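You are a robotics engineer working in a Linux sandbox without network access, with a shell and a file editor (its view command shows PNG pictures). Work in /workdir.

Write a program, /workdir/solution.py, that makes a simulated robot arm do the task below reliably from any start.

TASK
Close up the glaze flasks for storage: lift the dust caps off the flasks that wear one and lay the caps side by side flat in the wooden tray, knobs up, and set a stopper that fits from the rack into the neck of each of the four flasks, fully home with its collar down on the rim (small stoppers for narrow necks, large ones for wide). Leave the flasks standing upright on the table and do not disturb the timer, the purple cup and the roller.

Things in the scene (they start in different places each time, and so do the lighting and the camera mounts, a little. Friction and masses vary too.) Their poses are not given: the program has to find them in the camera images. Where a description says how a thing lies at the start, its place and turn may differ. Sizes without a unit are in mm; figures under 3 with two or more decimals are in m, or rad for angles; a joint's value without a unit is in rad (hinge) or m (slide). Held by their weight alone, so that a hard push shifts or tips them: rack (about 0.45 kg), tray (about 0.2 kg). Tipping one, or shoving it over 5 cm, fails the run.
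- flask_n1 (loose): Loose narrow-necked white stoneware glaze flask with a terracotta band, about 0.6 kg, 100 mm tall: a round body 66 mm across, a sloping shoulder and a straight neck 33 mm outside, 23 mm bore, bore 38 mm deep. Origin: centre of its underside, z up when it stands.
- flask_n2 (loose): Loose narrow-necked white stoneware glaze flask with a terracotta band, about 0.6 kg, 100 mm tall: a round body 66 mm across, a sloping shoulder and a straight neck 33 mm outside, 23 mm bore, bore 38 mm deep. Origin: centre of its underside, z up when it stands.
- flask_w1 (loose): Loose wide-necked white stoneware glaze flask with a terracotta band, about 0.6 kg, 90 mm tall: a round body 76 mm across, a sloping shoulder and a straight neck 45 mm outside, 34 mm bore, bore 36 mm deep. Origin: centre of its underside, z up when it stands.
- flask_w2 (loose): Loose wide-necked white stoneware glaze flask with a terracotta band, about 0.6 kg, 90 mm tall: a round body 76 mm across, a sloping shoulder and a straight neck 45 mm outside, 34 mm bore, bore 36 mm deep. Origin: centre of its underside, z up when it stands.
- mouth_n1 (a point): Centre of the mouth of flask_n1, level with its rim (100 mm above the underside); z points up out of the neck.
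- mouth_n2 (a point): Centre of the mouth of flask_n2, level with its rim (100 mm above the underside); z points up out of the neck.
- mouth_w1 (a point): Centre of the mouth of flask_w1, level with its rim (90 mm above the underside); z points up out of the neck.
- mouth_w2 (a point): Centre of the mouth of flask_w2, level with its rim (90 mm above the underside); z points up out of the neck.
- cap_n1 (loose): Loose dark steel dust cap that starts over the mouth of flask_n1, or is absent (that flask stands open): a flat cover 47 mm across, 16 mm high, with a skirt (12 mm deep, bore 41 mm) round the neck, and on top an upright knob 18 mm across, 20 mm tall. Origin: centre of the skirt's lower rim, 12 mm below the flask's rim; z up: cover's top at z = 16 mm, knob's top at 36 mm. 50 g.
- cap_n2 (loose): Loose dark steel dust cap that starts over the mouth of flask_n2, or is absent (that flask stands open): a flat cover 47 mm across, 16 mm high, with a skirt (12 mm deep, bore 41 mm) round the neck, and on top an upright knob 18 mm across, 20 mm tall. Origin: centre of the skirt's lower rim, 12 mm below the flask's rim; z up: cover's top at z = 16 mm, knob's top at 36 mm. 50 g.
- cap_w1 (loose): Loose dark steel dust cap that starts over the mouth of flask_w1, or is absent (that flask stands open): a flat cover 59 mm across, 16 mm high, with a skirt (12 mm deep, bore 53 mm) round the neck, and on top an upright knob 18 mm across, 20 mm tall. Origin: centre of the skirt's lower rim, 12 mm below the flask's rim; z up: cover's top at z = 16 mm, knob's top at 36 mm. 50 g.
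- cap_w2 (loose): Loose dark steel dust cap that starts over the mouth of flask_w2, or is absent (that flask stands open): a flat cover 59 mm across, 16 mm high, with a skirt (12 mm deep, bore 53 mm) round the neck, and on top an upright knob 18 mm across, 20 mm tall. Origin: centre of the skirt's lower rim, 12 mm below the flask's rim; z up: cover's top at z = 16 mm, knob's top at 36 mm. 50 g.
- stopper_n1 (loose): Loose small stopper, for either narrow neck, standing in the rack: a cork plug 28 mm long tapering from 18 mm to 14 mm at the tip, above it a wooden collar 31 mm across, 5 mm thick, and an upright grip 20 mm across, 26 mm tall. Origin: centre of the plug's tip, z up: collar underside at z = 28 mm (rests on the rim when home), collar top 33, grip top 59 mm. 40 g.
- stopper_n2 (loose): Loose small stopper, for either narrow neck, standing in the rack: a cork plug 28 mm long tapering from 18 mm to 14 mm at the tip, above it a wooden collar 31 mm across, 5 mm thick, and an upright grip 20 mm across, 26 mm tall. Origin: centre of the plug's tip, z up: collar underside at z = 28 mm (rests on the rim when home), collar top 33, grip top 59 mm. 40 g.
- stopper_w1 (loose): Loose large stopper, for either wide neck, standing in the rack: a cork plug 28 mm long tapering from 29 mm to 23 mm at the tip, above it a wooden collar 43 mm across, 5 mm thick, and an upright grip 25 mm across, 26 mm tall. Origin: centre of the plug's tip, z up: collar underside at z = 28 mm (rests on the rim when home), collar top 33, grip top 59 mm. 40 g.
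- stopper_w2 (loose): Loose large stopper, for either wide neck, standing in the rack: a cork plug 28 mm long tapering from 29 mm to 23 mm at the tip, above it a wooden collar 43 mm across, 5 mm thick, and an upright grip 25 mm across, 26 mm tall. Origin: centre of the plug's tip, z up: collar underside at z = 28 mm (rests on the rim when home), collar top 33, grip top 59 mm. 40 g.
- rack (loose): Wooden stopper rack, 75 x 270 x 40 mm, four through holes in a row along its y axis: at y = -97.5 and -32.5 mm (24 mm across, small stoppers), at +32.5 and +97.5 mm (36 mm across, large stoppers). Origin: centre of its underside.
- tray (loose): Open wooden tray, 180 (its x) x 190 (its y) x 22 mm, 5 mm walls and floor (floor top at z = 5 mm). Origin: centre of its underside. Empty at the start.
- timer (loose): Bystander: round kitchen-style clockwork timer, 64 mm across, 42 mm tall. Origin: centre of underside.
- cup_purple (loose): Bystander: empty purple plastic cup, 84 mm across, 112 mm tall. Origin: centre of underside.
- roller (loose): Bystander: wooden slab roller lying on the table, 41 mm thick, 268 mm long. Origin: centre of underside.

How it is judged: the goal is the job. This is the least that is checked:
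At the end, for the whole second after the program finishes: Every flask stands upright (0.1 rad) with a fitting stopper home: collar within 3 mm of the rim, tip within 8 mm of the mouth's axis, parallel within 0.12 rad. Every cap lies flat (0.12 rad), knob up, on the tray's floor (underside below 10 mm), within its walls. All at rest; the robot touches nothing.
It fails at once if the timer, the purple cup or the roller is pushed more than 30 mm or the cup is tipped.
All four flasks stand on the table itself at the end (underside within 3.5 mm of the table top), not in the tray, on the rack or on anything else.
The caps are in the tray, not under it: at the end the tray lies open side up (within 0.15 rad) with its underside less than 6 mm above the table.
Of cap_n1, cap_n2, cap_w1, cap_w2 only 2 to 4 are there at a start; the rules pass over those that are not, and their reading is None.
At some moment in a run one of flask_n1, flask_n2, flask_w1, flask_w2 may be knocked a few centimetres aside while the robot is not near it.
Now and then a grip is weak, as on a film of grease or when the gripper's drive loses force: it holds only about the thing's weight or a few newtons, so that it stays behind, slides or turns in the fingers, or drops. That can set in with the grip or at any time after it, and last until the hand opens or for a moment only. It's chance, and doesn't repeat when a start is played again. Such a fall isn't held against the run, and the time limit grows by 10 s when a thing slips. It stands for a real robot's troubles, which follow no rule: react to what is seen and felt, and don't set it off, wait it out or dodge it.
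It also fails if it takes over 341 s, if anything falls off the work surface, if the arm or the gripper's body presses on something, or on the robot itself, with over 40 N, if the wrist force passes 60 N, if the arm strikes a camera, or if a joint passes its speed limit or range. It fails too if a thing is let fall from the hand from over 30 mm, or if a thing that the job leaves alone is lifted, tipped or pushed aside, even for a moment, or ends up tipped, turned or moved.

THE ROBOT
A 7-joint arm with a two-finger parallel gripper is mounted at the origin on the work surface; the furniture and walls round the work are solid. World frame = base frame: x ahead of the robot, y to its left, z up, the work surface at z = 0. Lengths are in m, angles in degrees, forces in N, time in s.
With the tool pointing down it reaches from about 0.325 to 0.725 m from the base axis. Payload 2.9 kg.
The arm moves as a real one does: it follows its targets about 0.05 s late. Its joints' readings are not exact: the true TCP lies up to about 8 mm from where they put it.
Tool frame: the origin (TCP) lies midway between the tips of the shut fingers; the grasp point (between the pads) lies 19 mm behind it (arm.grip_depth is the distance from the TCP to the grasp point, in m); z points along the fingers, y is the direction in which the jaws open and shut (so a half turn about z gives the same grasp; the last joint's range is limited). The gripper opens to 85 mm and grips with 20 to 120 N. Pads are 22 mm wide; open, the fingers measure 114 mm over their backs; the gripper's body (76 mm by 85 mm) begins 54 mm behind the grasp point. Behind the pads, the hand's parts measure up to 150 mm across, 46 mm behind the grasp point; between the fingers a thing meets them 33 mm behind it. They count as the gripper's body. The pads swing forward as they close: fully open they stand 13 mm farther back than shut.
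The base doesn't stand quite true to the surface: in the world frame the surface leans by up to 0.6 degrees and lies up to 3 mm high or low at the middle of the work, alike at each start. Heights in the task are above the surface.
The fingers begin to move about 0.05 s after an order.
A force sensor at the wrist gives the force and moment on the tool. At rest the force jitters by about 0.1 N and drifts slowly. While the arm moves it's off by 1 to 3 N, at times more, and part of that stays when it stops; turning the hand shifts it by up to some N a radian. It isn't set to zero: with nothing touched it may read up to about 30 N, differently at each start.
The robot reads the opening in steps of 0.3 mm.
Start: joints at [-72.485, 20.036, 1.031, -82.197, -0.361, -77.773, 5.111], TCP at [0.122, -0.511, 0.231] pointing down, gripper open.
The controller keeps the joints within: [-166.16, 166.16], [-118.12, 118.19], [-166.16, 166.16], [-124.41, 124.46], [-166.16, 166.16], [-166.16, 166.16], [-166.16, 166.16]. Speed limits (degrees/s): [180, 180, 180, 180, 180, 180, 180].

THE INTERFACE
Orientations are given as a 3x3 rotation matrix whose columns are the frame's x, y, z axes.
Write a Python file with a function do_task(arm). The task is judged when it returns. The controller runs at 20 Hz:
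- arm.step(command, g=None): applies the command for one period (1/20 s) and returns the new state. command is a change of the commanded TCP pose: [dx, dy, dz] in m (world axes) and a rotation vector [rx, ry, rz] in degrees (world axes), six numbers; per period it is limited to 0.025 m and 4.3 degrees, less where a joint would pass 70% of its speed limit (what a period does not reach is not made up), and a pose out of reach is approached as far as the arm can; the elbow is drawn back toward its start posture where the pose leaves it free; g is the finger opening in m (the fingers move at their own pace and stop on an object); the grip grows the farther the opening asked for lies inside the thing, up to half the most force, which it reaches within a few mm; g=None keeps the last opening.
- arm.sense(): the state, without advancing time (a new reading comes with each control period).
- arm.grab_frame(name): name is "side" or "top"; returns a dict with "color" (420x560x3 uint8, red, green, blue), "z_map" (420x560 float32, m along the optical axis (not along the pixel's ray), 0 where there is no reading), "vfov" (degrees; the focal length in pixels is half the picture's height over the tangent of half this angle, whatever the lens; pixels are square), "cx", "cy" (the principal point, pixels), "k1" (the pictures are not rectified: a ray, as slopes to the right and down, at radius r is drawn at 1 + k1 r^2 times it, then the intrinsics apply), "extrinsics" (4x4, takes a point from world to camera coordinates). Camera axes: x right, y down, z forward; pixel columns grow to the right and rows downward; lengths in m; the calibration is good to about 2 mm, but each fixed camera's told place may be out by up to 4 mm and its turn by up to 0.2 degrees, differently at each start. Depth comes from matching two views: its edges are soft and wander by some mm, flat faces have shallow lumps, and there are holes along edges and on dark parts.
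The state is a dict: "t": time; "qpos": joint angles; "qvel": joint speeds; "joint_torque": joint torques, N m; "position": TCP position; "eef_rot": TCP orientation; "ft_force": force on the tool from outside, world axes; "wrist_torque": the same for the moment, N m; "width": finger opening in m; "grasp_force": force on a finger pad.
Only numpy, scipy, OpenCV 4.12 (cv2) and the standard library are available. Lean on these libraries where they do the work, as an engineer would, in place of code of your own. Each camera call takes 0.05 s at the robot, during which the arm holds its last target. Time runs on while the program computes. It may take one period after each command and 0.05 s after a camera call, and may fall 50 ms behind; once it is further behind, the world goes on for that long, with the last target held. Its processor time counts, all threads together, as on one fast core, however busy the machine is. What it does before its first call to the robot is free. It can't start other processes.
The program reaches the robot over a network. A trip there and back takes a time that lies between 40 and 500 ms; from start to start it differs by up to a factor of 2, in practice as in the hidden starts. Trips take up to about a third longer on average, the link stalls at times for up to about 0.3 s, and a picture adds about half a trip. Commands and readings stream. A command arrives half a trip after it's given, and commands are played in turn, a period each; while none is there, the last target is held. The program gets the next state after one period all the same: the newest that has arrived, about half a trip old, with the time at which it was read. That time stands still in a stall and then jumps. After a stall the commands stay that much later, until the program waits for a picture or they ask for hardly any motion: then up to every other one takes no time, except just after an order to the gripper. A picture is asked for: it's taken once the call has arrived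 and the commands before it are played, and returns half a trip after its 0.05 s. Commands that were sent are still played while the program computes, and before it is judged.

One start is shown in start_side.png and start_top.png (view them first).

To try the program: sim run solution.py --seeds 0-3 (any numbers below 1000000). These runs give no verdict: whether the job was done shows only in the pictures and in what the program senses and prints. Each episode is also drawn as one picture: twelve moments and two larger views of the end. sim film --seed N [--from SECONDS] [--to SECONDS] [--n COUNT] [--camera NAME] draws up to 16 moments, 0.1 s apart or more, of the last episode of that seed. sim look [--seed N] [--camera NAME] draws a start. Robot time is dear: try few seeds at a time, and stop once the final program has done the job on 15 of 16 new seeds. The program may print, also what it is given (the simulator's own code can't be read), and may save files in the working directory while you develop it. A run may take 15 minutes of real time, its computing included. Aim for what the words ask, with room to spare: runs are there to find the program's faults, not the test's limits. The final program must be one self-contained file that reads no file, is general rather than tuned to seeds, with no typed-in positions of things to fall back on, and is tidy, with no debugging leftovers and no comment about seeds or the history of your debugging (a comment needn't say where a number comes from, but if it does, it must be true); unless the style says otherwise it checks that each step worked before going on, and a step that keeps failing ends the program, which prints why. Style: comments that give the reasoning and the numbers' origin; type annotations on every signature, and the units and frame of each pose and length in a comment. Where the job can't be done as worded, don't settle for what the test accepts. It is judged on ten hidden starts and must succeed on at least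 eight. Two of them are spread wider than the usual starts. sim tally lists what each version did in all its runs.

View /workdir/start_side.png

View /workdir/start_top.png

```bash
cd /workdir; ls -la; sim --help; sim run --help; sim look --help; sim film --help; nproc; python3 -V; python3 -c "import matplotlib; print('mpl')"
```

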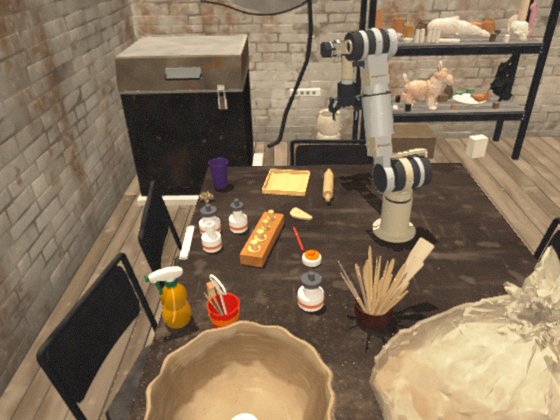

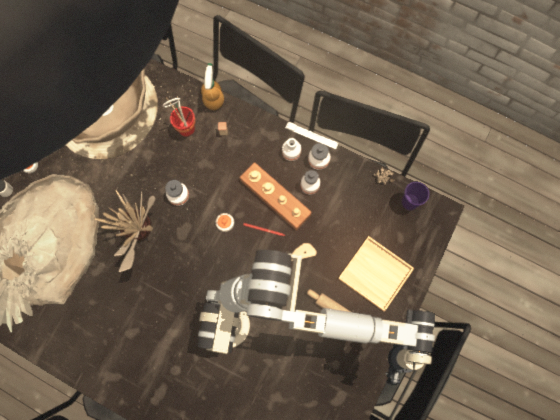

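```text
total 804
drwxr-xr-x  3 agent agent   4096 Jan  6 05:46 .
drwxr-xr-x 23 root  root    4096 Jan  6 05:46 ..
drwxr-xr-x  2 agent agent   4096 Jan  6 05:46 pics
-rw-r--r--  1 agent agent 413111 Jan  1  1970 start_side.png
-rw-r--r--  1 agent agent 393297 Jan  1  1970 start_top.png
usage: sim [-h] {run,look,film,tally} ...

positional arguments:
  {run,look,film,tally}

options:
  -h, --help            show this help message and exit
usage: sim run [-h] [--seeds SEEDS] [--film] program

positional arguments:
  program

options:
  -h, --help     show this help message and exit
  --seeds SEEDS
  --film
usage: sim look [-h] [--seed SEED] [--camera CAMERA]

options:
  -h, --help       show this help message and exit
  --seed SEED
  --camera CAMERA
usage: sim film [-h] [--seed SEED] [--from START] [--to STOP] [--n N]
                [--camera CAMERA]

options:
  -h, --help       show this help message and exit
  --seed SEED
  --from START
  --to STOP
  --n N
  --camera CAMERA
4
Python 3.13.15
Traceback (most recent call last):
  File "<string>", line 1, in <module>
    import matplotlib; print('mpl')
    ^^^^^^^^^^^^^^^^^
ModuleNotFoundError: No module named 'matplotlib'
```

```bash
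cd /workdir; mkdir -p data; cat > cap.py <<'E'
import numpy as np, pickle, time, os
def do_task(arm):
    s=arm.sense(); print({k:np.round(v,4) for k,v in s.items()}); print([a for a in dir(arm) if a[0]!='_'], arm.grip_depth)
    out={'s':s}
    for n in ('top','side'):
        out[n]=[]
        for i in range(3):
            out[n].append(arm.grab_frame(n)); print(n,arm.sense()['t'])
        print({k:v for k,v in out[n][0].items() if k not in('color','z_map')})
    i=0
    while os.path.exists(f'/workdir/data/c{i}.pkl'): i+=1
    pickle.dump(out,open(f'/workdir/data/c{i}.pkl','wb'))
E
time sim run cap.py --seeds 0-5; ls data pics
```

```text
seed 0: ran (2.59 s)
  peaks (forces smoothed over 0.04 s; joint_speed as a share of its limit): {'wrist_N': 0.06, 'joint_speed': 0.0}
  printed:
    {'t': np.float64(0.0), 'qpos': array([-7.27223e+01,  2.00426e+01,  1.27560e+00, -8.25814e+01,
           -6.13000e-02, -7.76765e+01,  5.20090e+00]), 'qvel': array([-0.0807, -0.0938, -0.0573, -0.0156,  0.0413,  0.1345, -0.0052]), 'joint_torque': array([ -0.3014, -35.3954,  -1.4674,  12.273 ,  -1.1458,  -0.124 ,
             0.0392]), 'position': array([ 0.123 , -0.5083,  0.2283]), 'eef_rot': array([[ 0.2299, -0.9732,  0.0046],
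           [-0.9732, -0.2299,  0.007 ],
           [-0.0057, -0.0061, -1.    ]]), 'ft_force': array([  3.3872,   6.5142, -10.9116]), 'wrist_torque': array([ 0.2172, -0.0104,  0.0585]), 'grasp_force': np.float64(0.0), 'width': np.float64(0.0853)}
    ['PlanningError', 'grab_frame', 'grip_depth', 'sense', 'step'] 0.0187
    top 0.1667
    top 0.3833
    top 0.6
    {'vfov': 41.84735032329829, 'cx': 282.0216970632226, 'cy': 220.14884137787035, 'k1': -0.14966962089551222, 'extrinsics': array([[ 0.44452839, -0.8957484 ,  0.00541365, -0.17417835],
           [-0.86526938, -0.43095056, -0.25610646,  0.38099935],
           [ 0.23173997,  0.10916233, -0.96663342,  1.80830243],
           [ 0.        ,  0.        ,  0.        ,  1.        ]])}
    side 0.8083
    side 1.0333
    side 1.2417
    {'vfov': 50.11991744736999, 'cx': 282.83996224657943, 'cy': 210.2235466850268, 'k1': -0.0013160457199521273, 'extrinsics': array([[-0.99988956, -0.0088867 , -0.01191198,  0.39197493],
           [ 0.00574155,  0.50830663, -0.86115701,  0.08243274],
           [ 0.01370779, -0.8611303 , -0.50819947,  1.61339336],
           [ 0.        ,  0.        ,  0.        ,  1.        ]])}
seed 1: ran (3.15 s)
  peaks (forces smoothed over 0.04 s; joint_speed as a share of its limit): {'wrist_N': 0.06, 'joint_speed': 0.0}
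  printed:
    {'t': np.float64(0.0), 'qpos': array([-7.27202e+01,  2.00445e+01,  1.27270e+00, -8.25835e+01,
           -6.07000e-02, -7.76710e+01,  5.19670e+00]), 'qvel': array([-0.0698, -0.0663,  0.0844,  0.0486,  0.0506,  0.0781,  0.0161]), 'joint_torque': array([ -0.2957, -35.3528,  -1.4469,  12.3237,  -1.1078,  -0.1076,
             0.0386]), 'position': array([ 0.123 , -0.5083,  0.2283]), 'eef_rot': array([[ 0.23  , -0.9732,  0.0046],
           [-0.9732, -0.2299,  0.007 ],
           [-0.0057, -0.0061, -1.    ]]), 'ft_force': array([ 0.9712, -6.2073, -2.8136]), 'wrist_torque': array([ 0.0177, -0.0199,  0.0263]), 'grasp_force': np.float64(0.0), 'width': np.float64(0.0853)}
    ['PlanningError', 'grab_frame', 'grip_depth', 'sense', 'step'] 0.0187
    top 0.2083
    top 0.5167
    top 0.8333
    {'vfov': 41.84735032329829, 'cx': 282.0216970632226, 'cy': 220.14884137787035, 'k1': -0.14966962089551222, 'extrinsics': array([[ 0.43177827, -0.90197479, -0.00300037, -0.17128786],
           [-0.87616605, -0.41862878, -0.23892048,  0.34795986],
           [ 0.21424421,  0.10578949, -0.9710345 ,  1.81355277],
           [ 0.        ,  0.        ,  0.        ,  1.        ]])}
    side 1.125
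    side 1.4667
    side 1.7583
    {'vfov': 50.11991744736999, 'cx': 282.83996224657943, 'cy': 210.2235466850268, 'k1': -0.0013160457199521273, 'extrinsics': array([[-9.99970838e-01,  3.24543185e-03, -6.91310212e-03,
             3.88824097e-01],
           [ 7.59216112e-03,  5.20404101e-01, -8.53886369e-01,
             7.55710433e-02],
           [ 8.26376678e-04, -8.53913953e-01, -5.20413565e-01,
             1.63579105e+00],
           [ 0.00000000e+00,  0.00000000e+00,  0.00000000e+00,
             1.00000000e+00]])}
seed 2: ran (2.57 s)
  peaks (forces smoothed over 0.04 s; joint_speed as a share of its limit): {'wrist_N': 0.06, 'joint_speed': 0.0}
  printed:
    {'t': np.float64(0.0), 'qpos': array([-7.27174e+01,  2.00446e+01,  1.27400e+00, -8.25816e+01,
           -6.30000e-02, -7.76693e+01,  5.19810e+00]), 'qvel': array([ 0.0399, -0.0366,  0.0487, -0.0698,  0.0414,  0.0402, -0.0069]), 'joint_torque': array([-3.02200e-01, -3.53919e+01, -1.51050e+00,  1.22726e+01,
           -1.13410e+00, -1.21100e-01, -6.80000e-03]), 'position': array([ 0.123 , -0.5083,  0.2283]), 'eef_rot': array([[ 0.23  , -0.9732,  0.0046],
           [-0.9732, -0.23  ,  0.0069],
           [-0.0056, -0.0061, -1.    ]]), 'ft_force': array([-0.2532, -2.3677, -9.3632]), 'wrist_torque': array([ 0.0392, -0.1382,  0.032 ]), 'grasp_force': np.float64(0.0), 'width': np.float64(0.0853)}
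    ['PlanningError', 'grab_frame', 'grip_depth', 'sense', 'step'] 0.0187
    top 0.15
    top 0.35
    top 0.5667
    {'vfov': 41.84735032329829, 'cx': 282.0216970632226, 'cy': 220.14884137787035, 'k1': -0.14966962089551222, 'extrinsics': array([[ 0.425288  , -0.90504919, -0.00400981, -0.16925187],
           [-0.87605143, -0.41054104, -0.25296235,  0.36603408],
           [ 0.22729718,  0.11109465, -0.96746781,  1.83820846],
           [ 0.        ,  0.        ,  0.        ,  1.        ]])}
    side 0.7917
    side 1.0083
    side 1.2083
    {'vfov': 50.11991744736999, 'cx': 282.83996224657943, 'cy': 210.2235466850268, 'k1': -0.0013160457199521273, 'extrinsics': array([[-0.99979486, -0.00534871, -0.01953543,  0.41638988],
           [ 0.01388139,  0.52141474, -0.85319047,  0.06988511],
           [ 0.01474953, -0.85328662, -0.52123353,  1.62212441],
           [ 0.        ,  0.        ,  0.        ,  1.        ]])}
seed 3: ran (2.63 s)
  peaks (forces smoothed over 0.04 s; joint_speed as a share of its limit): {'wrist_N': 0.06, 'joint_speed': 0.0}
  printed:
    {'t': np.float64(0.0), 'qpos': array([-7.27194e+01,  2.00442e+01,  1.27200e+00, -8.25818e+01,
           -5.79000e-02, -7.76721e+01,  5.19880e+00]), 'qvel': array([ 0.0011, -0.022 , -0.0105, -0.0525,  0.0055, -0.0234, -0.0166]), 'joint_torque': array([ -0.2589, -35.3737,  -1.4883,  12.2337,  -1.1352,  -0.0963,
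             0.0475]), 'position': array([ 0.123 , -0.5083,  0.2283]), 'eef_rot': array([[ 0.2299, -0.9732,  0.0047],
           [-0.9732, -0.2299,  0.007 ],
           [-0.0057, -0.0061, -1.    ]]), 'ft_force': array([ 3.0739, -0.0082,  0.2952]), 'wrist_torque': array([-0.0058, -0.0445,  0.0175]), 'grasp_force': np.float64(0.0), 'width': np.float64(0.0853)}
    ['PlanningError', 'grab_frame', 'grip_depth', 'sense', 'step'] 0.0187
    top 0.1667
    top 0.3917
    top 0.6
    {'vfov': 41.84735032329829, 'cx': 282.0216970632226, 'cy': 220.14884137787035, 'k1': -0.14966962089551222, 'extrinsics': array([[ 0.46544869, -0.88507204,  0.00223683, -0.18348815],
           [-0.85768779, -0.45166859, -0.24569724,  0.35625955],
           [ 0.21847006,  0.11244096, -0.96934404,  1.83392927],
           [ 0.        ,  0.        ,  0.        ,  1.        ]])}
    side 0.8167
    side 1.0417
    side 1.275
    {'vfov': 50.11991744736999, 'cx': 282.83996224657943, 'cy': 210.2235466850268, 'k1': -0.0013160457199521273, 'extrinsics': array([[-0.99892184, -0.03971219,  0.02404355,  0.40021798],
           [-0.0413114 ,  0.52413841, -0.85063053,  0.08323524],
           [ 0.02117825, -0.85070669, -0.52521387,  1.61546968],
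           [ 0.        ,  0.        ,  0.        ,  1.        ]])}
seed 4: ran (2.53 s)
  peaks (forces smoothed over 0.04 s; joint_speed as a share of its limit): {'wrist_N': 0.06, 'joint_speed': 0.0}
  printed:
    {'t': np.float64(0.0), 'qpos': array([-7.27197e+01,  2.00446e+01,  1.27350e+00, -8.25801e+01,
           -6.03000e-02, -7.76722e+01,  5.19430e+00]), 'qvel': array([-0.0279, -0.0961, -0.0299,  0.0019,  0.0339,  0.0069, -0.0168]), 'joint_torque': array([-2.86900e-01, -3.54264e+01, -1.50390e+00,  1.22804e+01,
           -1.15460e+00, -6.50000e-02, -1.72000e-02]), 'position': array([ 0.123 , -0.5083,  0.2283]), 'eef_rot': array([[ 0.23  , -0.9732,  0.0046],
           [-0.9732, -0.23  ,  0.0069],
           [-0.0057, -0.0061, -1.    ]]), 'ft_force': array([-7.6549, -0.644 , -2.3133]), 'wrist_torque': array([-0.0254,  0.203 ,  0.0829]), 'grasp_force': np.float64(0.0), 'width': np.float64(0.0853)}
    ['PlanningError', 'grab_frame', 'grip_depth', 'sense', 'step'] 0.0187
    top 0.15
    top 0.35
    top 0.5583
    {'vfov': 41.84735032329829, 'cx': 282.0216970632226, 'cy': 220.14884137787035, 'k1': -0.14966962089551222, 'extrinsics': array([[ 0.39223009, -0.91985842, -0.00400597, -0.17550827],
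           [-0.88997896, -0.37838111, -0.25449005,  0.38497467],
           [ 0.23257903,  0.10338389, -0.96706709,  1.80323762],
           [ 0.        ,  0.        ,  0.        ,  1.        ]])}
    side 0.75
    side 0.975
    side 1.175
    {'vfov': 50.11991744736999, 'cx': 282.83996224657943, 'cy': 210.2235466850268, 'k1': -0.0013160457199521273, 'extrinsics': array([[-0.99892366, -0.03972632,  0.02394435,  0.40754353],
           [-0.04088852,  0.51043333, -0.85894467,  0.11148408],
           [ 0.02190071, -0.8589992 , -0.51150828,  1.62853686],
           [ 0.        ,  0.        ,  0.        ,  1.        ]])}
seed 5: ran (2.66 s)
  peaks (forces smoothed over 0.04 s; joint_speed as a share of its limit): {'wrist_N': 0.06, 'joint_speed': 0.0}
  printed:
    {'t': np.float64(0.0), 'qpos': array([-7.27192e+01,  2.00424e+01,  1.27290e+00, -8.25850e+01,
           -5.99000e-02, -7.76749e+01,  5.19360e+00]), 'qvel': array([-0.0428, -0.1289,  0.0268, -0.0168,  0.0382, -0.0719, -0.0598]), 'joint_torque': array([ -0.2691, -35.4367,  -1.4648,  12.2141,  -1.1623,  -0.1316,
             0.0566]), 'position': array([ 0.123 , -0.5082,  0.2283]), 'eef_rot': array([[ 0.23  , -0.9732,  0.0046],
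           [-0.9732, -0.23  ,  0.007 ],
           [-0.0058, -0.0061, -1.    ]]), 'ft_force': array([ 1.4924, -7.6626, -1.4977]), 'wrist_torque': array([-0.5128, -0.0461, -0.2539]), 'grasp_force': np.float64(0.0), 'width': np.float64(0.0853)}
    ['PlanningError', 'grab_frame', 'grip_depth', 'sense', 'step'] 0.0187
    top 0.1167
    top 0.5083
    top 0.7083
    {'vfov': 41.84735032329829, 'cx': 282.0216970632226, 'cy': 220.14884137787035, 'k1': -0.14966962089551222, 'extrinsics': array([[ 4.09848502e-01, -9.12153332e-01, -7.10918113e-04,
            -1.68494402e-01],
           [-8.81093607e-01, -3.95690861e-01, -2.59042078e-01,
             3.74752990e-01],
           [ 2.36004791e-01,  1.06794393e-01, -9.65865776e-01,
             1.83628259e+00],
           [ 0.00000000e+00,  0.00000000e+00,  0.00000000e+00,
             1.00000000e+00]])}
    side 0.9083
    side 1.1
    side 1.3167
    {'vfov': 50.11991744736999, 'cx': 282.83996224657943, 'cy': 210.2235466850268, 'k1': -0.0013160457199521273, 'extrinsics': array([[-0.99973972,  0.01445841, -0.0176476 ,  0.39530529],
           [ 0.02260767,  0.52402412, -0.85140332,  0.05464404],
           [-0.00306217, -0.85158069, -0.5242146 ,  1.62111903],
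           [ 0.        ,  0.        ,  0.        ,  1.        ]])}
6 run
data:
c0.pkl
c1.pkl
c2.pkl
c3.pkl
c4.pkl
c5.pkl

pics:

real	0m33.548s
user	0m0.034s
sys	0m0.007s
```

```bash
cd /workdir; cat > viz.py <<'E'
import numpy as np, cv2, pickle, sys
def proj(f,P):
    E=f['extrinsics']; c=P@E[:3,:3].T+E[:3,3]; s=c[...,:2]/c[...,2:]
    s=s*(1+f['k1']*(s**2).sum(-1,keepdims=True)); F=210/np.tan(np.radians(f['vfov']/2))
    return s*F+[f['cx'],f['cy']]
def cloud(f,z=None):
    z=f['z_map'] if z is None else z
    F=210/np.tan(np.radians(f['vfov']/2)); v,u=np.mgrid[:420,:560]
    d=np.stack([(u-f['cx'])/F,(v-f['cy'])/F],-1); s=d.copy()
    for i in range(8): s=d/(1+f['k1']*(s**2).sum(-1,keepdims=True))
    c=np.dstack([s*z[...,None],z]); E=f['extrinsics']
    return (c-E[:3,3])@E[:3,:3]
if __name__=='__main__':
  for cam,(x0,x1,y0,y1) in (('top',(130,470,90,350)),('side',(150,490,120,380))):
    ims=[]
    for i in range(6):
        d=pickle.load(open(f'data/c{i}.pkl','rb')); f=d[cam][0]
        ims.append(cv2.resize(f['color'][y0:y1,x0:x1,::-1],None,fx=2,fy=2,interpolation=cv2.INTER_CUBIC))
    cv2.imwrite(f'pics/{cam}_all.png',np.vstack([np.hstack(ims[:3]),np.hstack(ims[3:])]))
  d=pickle.load(open(f'data/c0.pkl','rb'));rows=[]
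  for cam,(x0,x1,y0,y1) in (('top',(150,450,120,330)),('side',(160,460,130,340))):
    f=d[cam][0];P=cloud(f);h=cv2.applyColorMap(np.clip((P[...,2]+.01)/.15*255,0,255).astype('u1'),cv2.COLORMAP_TURBO);h[f['z_map']==0]=0
    rows.append(np.hstack([cv2.resize(a[y0:y1,x0:x1],None,fx=3,fy=3,interpolation=cv2.INTER_NEAREST) for a in (f['color'][...,::-1],h)]))
    print(-f['extrinsics'][:3,:3].T@f['extrinsics'][:3,3])
    a,b=d[cam][0],d[cam][1]; m=(a['z_map']>0)&(b['z_map']>0); print(np.percentile(abs(a['z_map']-b['z_map'])[m],[50,90]), np.std(a['color'].astype(float)-b['color']))
  cv2.imwrite('pics/depth.png',np.vstack(rows))
E
python3 viz.py
```

View /workdir/pics/top_all.png

View /workdir/pics/side_all.png

View /workdir/pics/depth.png

```text
[-0.01196166 -0.1892266   1.8464849 ]
[0.0052247  0.01658642] 2.536032534956172
[0.3693423  1.35092416 0.89558239]
[0.00513375 0.02452927] 3.3170962655817684
```

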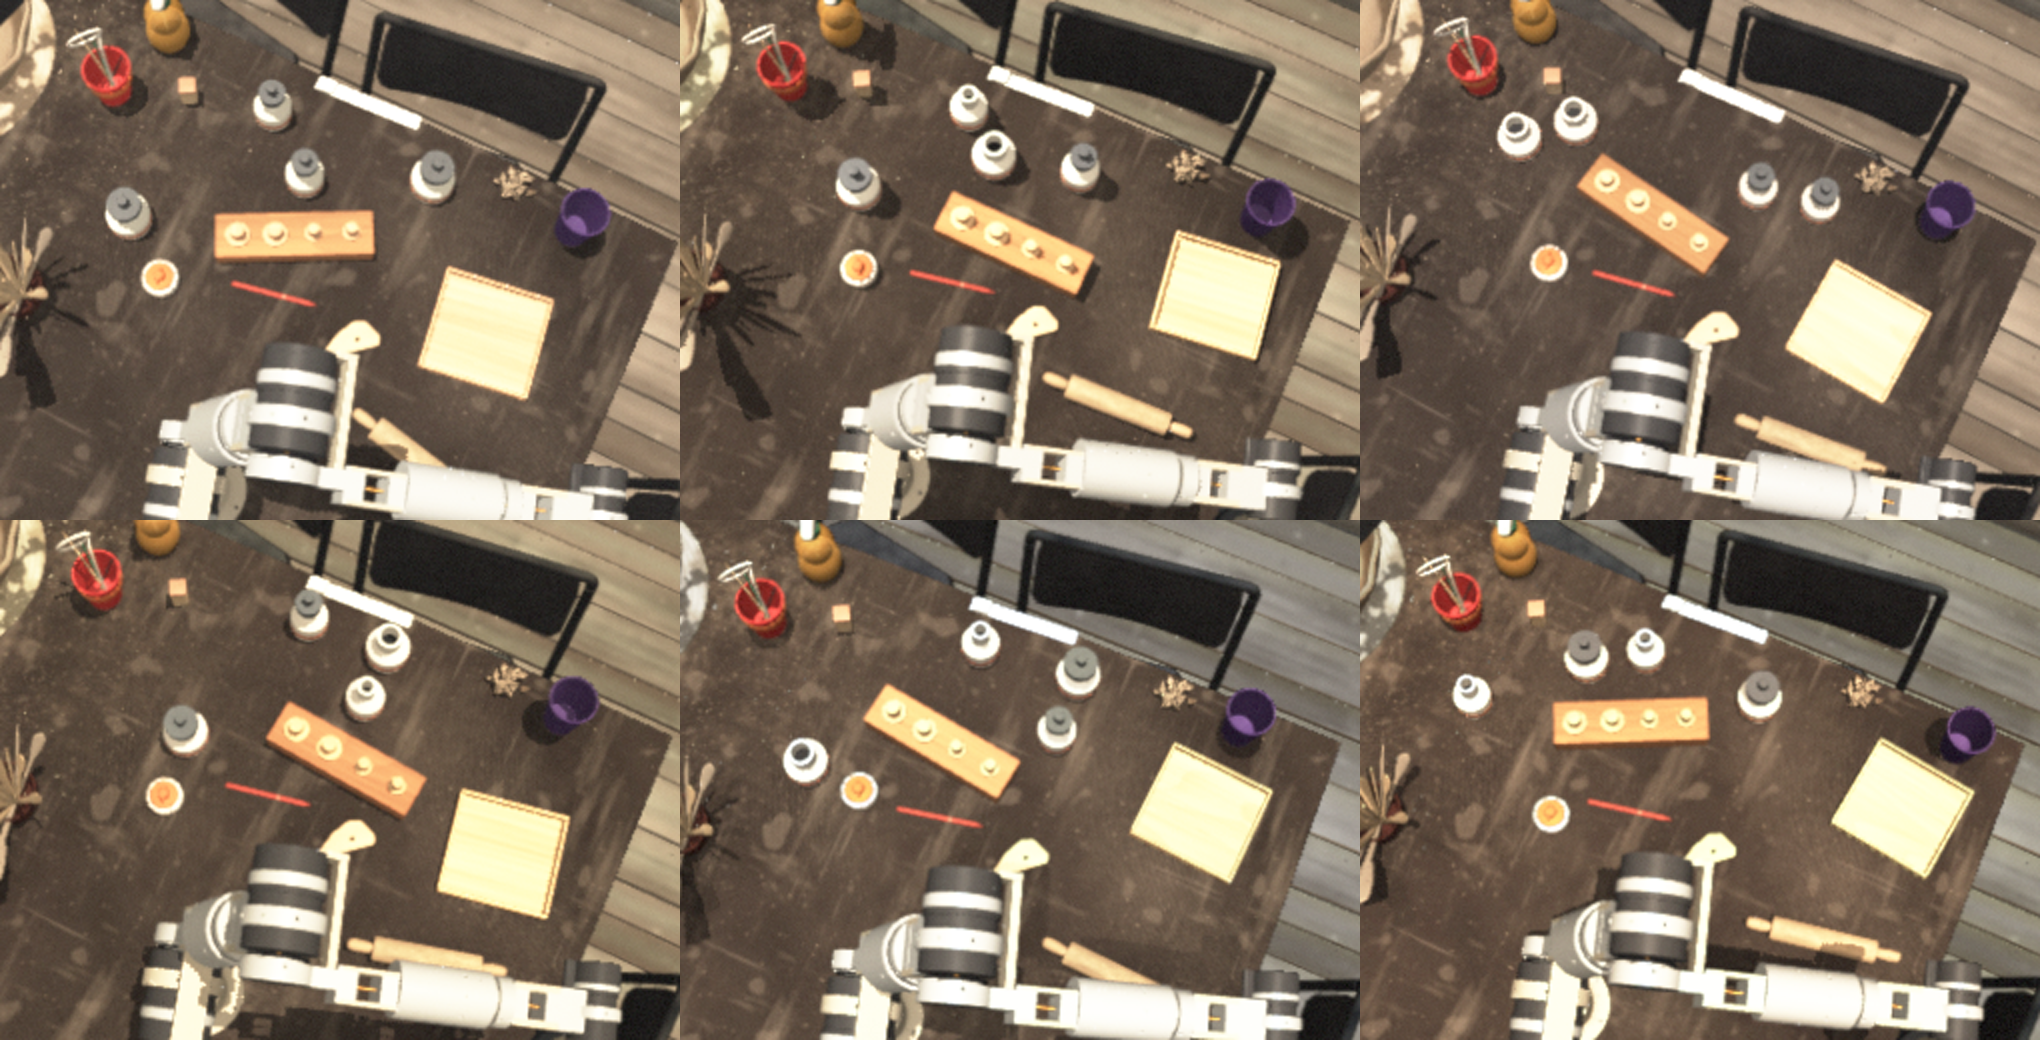

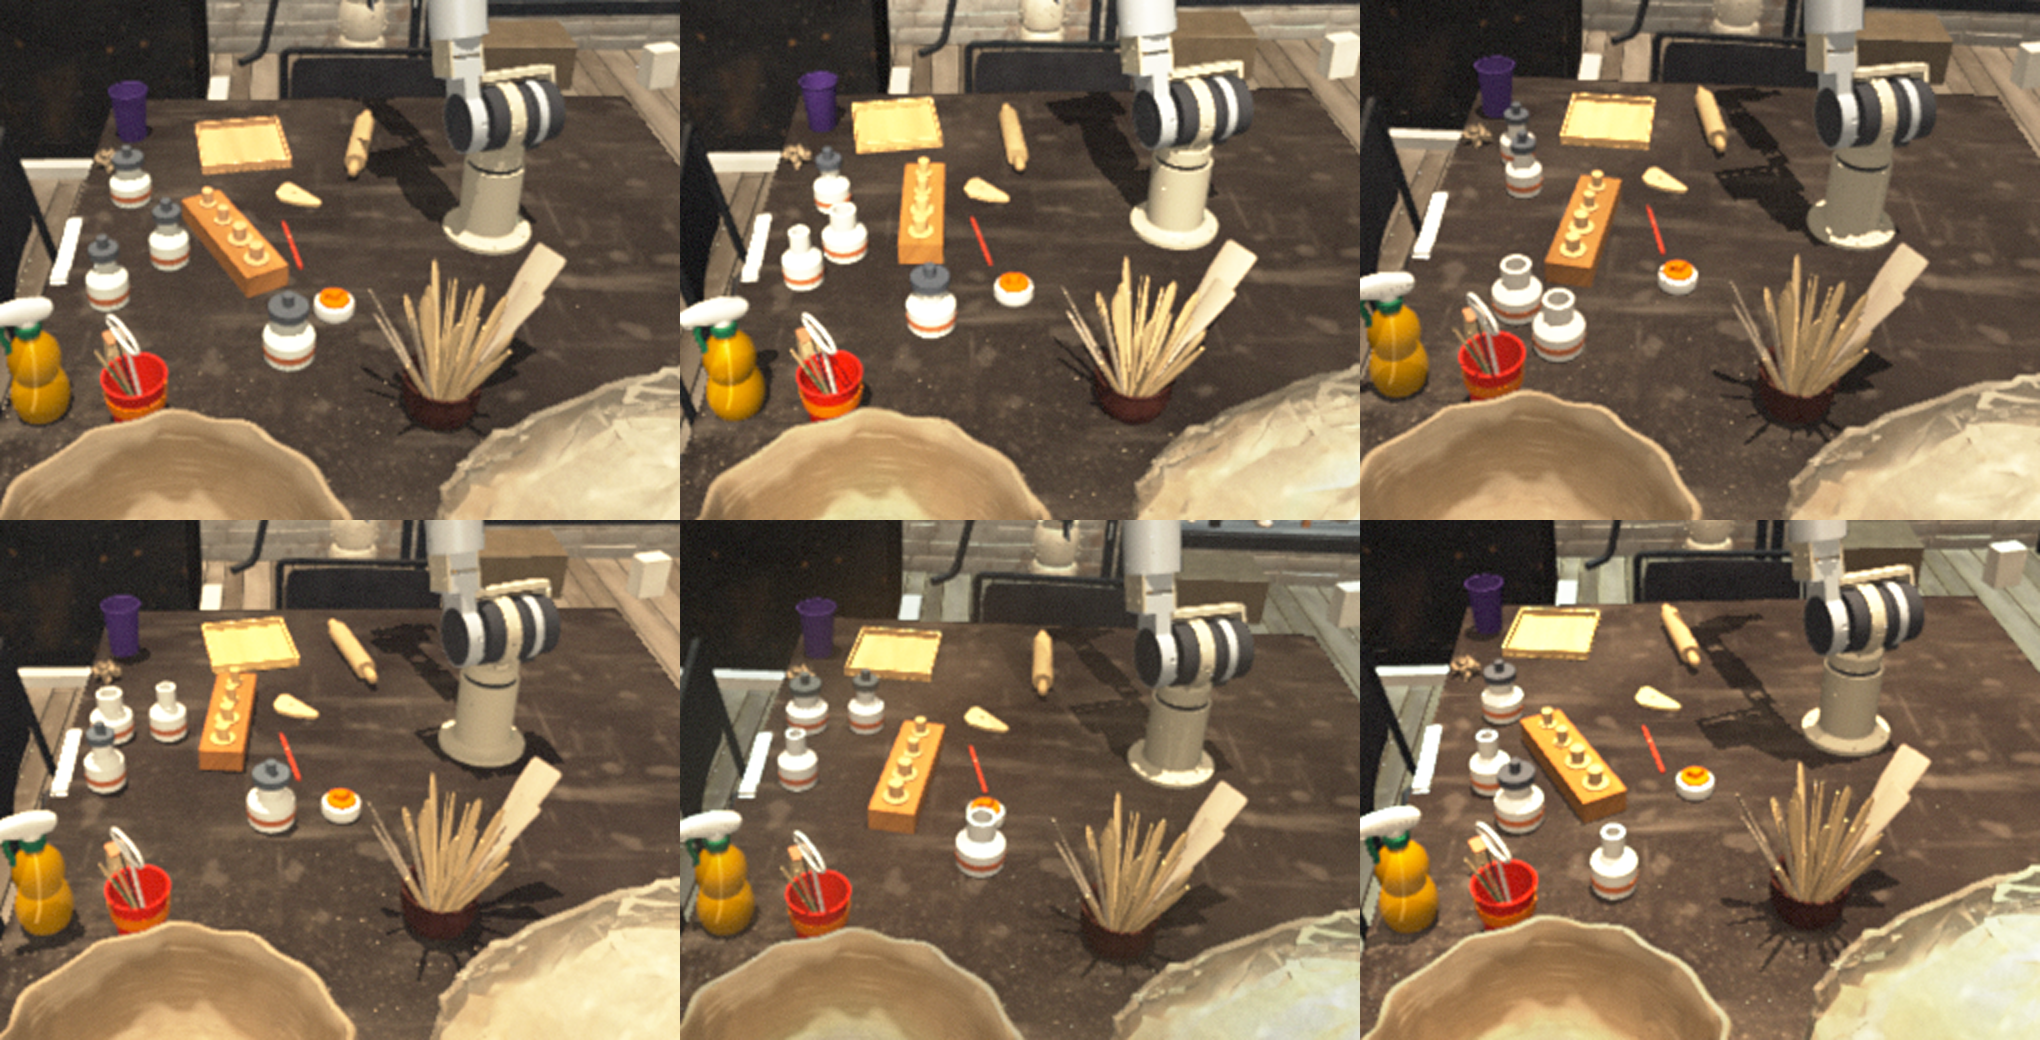

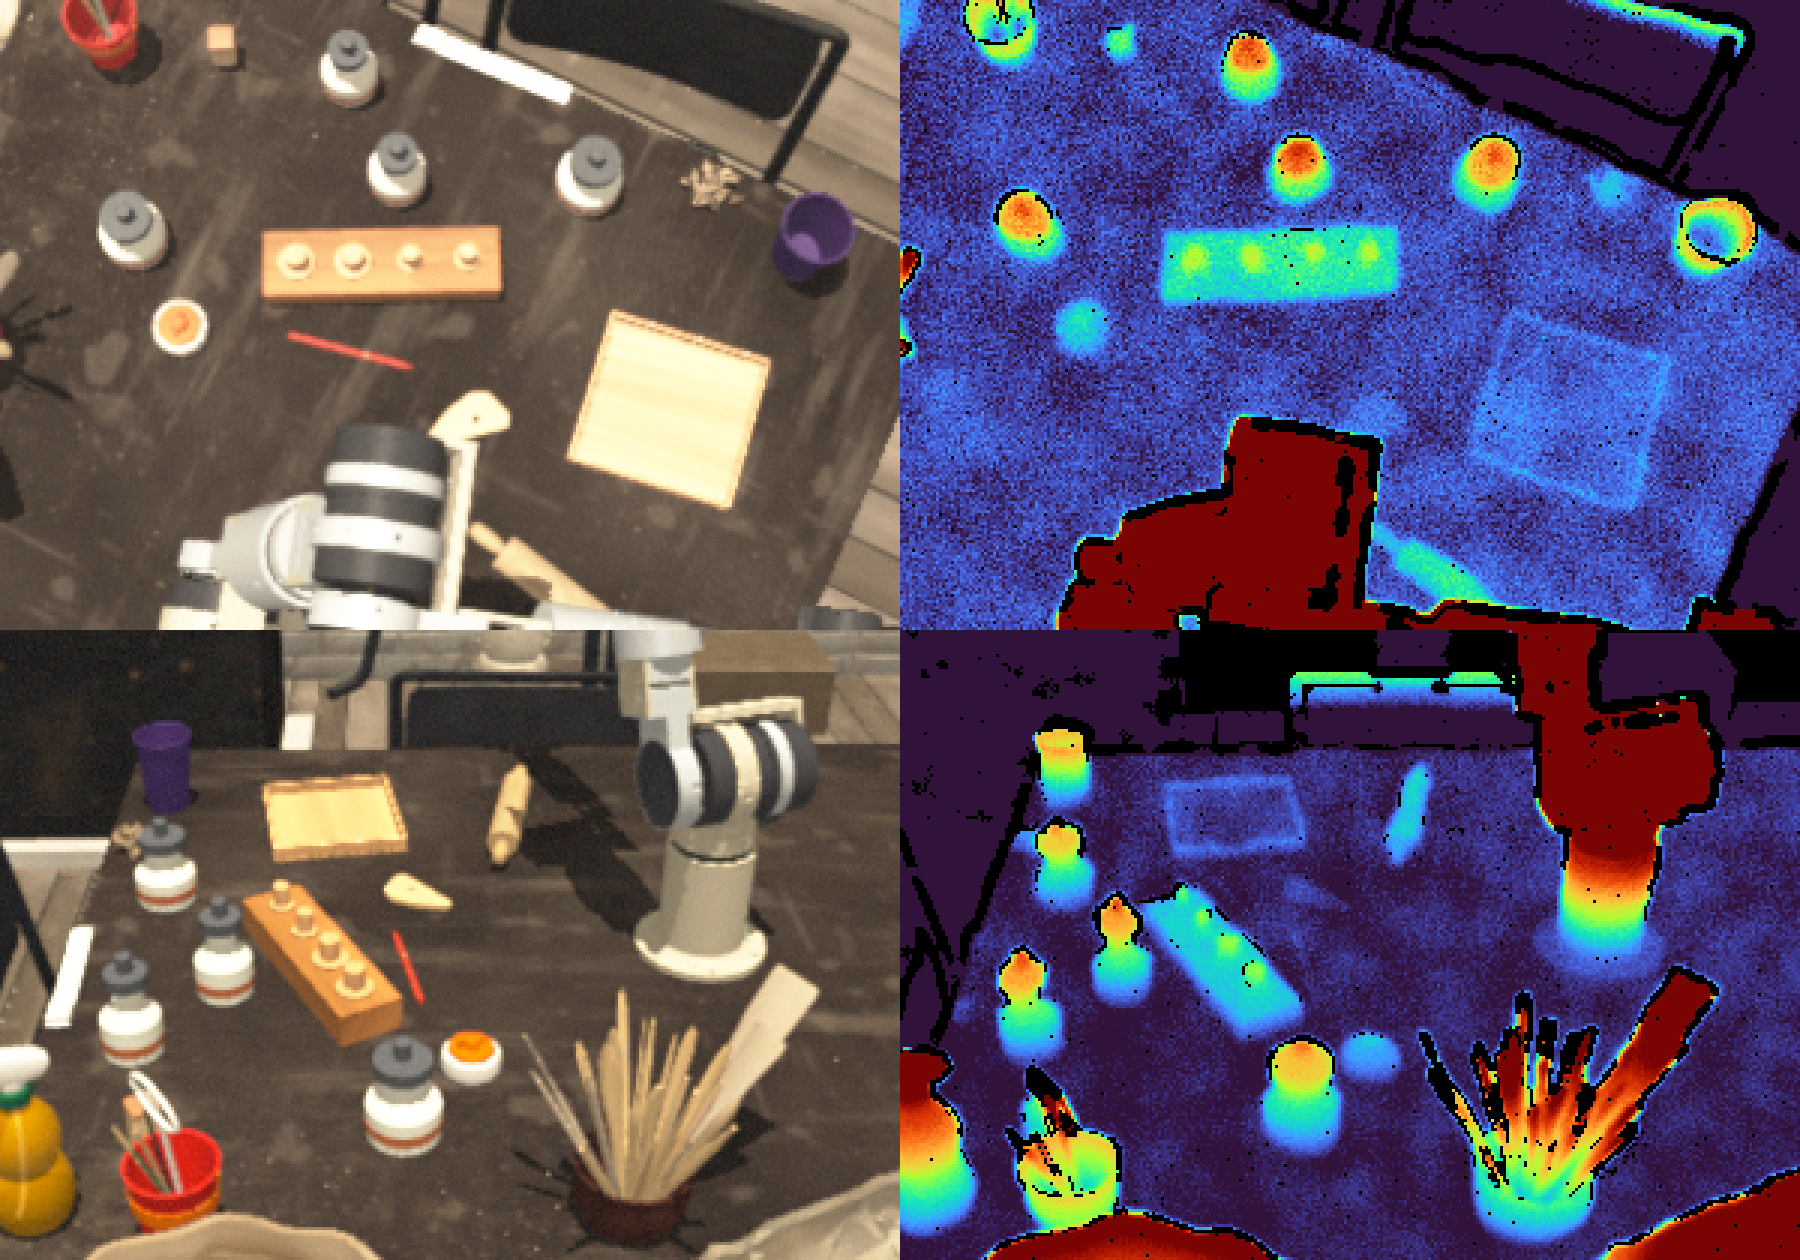

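```bash
cd /workdir; cat > z.py <<'E'
from viz import *
rows=[]
for i,cam,(x0,y0) in ((2,'top',(195,130)),(5,'top',(225,140)),(4,'side',(185,205)),(5,'side',(195,210))):
    d=pickle.load(open(f'data/c{i}.pkl','rb')); c=np.mean([f['color'] for f in d[cam]],0).astype('u1')
    rows.append(cv2.resize(c[y0:y0+100,x0:x0+130,::-1],None,fx=7,fy=7,interpolation=cv2.INTER_NEAREST))
cv2.imwrite('pics/z.png',np.vstack([np.hstack(rows[:2]),np.hstack(rows[2:])]))
for i in range(6):
  d=pickle.load(open(f'data/c{i}.pkl','rb'))
  for cam in('top','side'):
    z=np.median([f['z_map'] for f in d[cam]],0);P=cloud(d[cam][0],z).reshape(-1,3)
    m=(P[:,0]>.15)&(P[:,0]<.68)&(abs(P[:,1])<.45)&(abs(P[:,2])<.02)
    Q=P[m]
    for k in range(4):
        A=np.c_[Q[:,:2]-[.5,0],np.ones(len(Q))];c=np.linalg.lstsq(A,Q[:,2],rcond=None)[0];r=Q[:,2]-A@c;Q=Q[abs(r)<2*r.std()]
    print(i,cam,np.round(c*1000,1),r.std())
E
python3 z.py; sim look --seed 2; ls pics; sim tally
```

View /workdir/pics/z.png

```text
0 top [-2.6 -6.4  1.2] 0.0036711699467833273
0 side [-2.9 -4.1 -7.2] 0.002187189090976223
1 top [ 1.3 -5.2  5. ] 0.00368572261862814
1 side [ 3.1 -2.9 -6.1] 0.002244094490337574
2 top [ 0.3 -9.5 -1.2] 0.003571009024336509
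2 side [ 0.3 -8.7  2.8] 0.0020103544989853793
3 top [-0.8 -5.8 -2.2] 0.003525396126236334
3 side [-2.9 -6.7 -1.9] 0.0020855927138016877
4 top [-4.7 -5.7 -3.3] 0.0035287054105146544
4 side [-1.1 -3.9 -7.4] 0.0020149238878462523
5 top [ 0.4 -9.1 -5.5] 0.003668142308781015
5 side [ 1.5 -5.6 -1.1] 0.002075460524008786
picture: /workdir/pics/look_1.png
depth.png
look_1.png
side_all.png
top_all.png
z.png
version 1, cap.py: 6 runs, on seeds 0-5; peak wrist force 0 N, highest fall 0 mm, largest shift of a thing to be left alone 0 mm
The program as it stands hasn't run.
```

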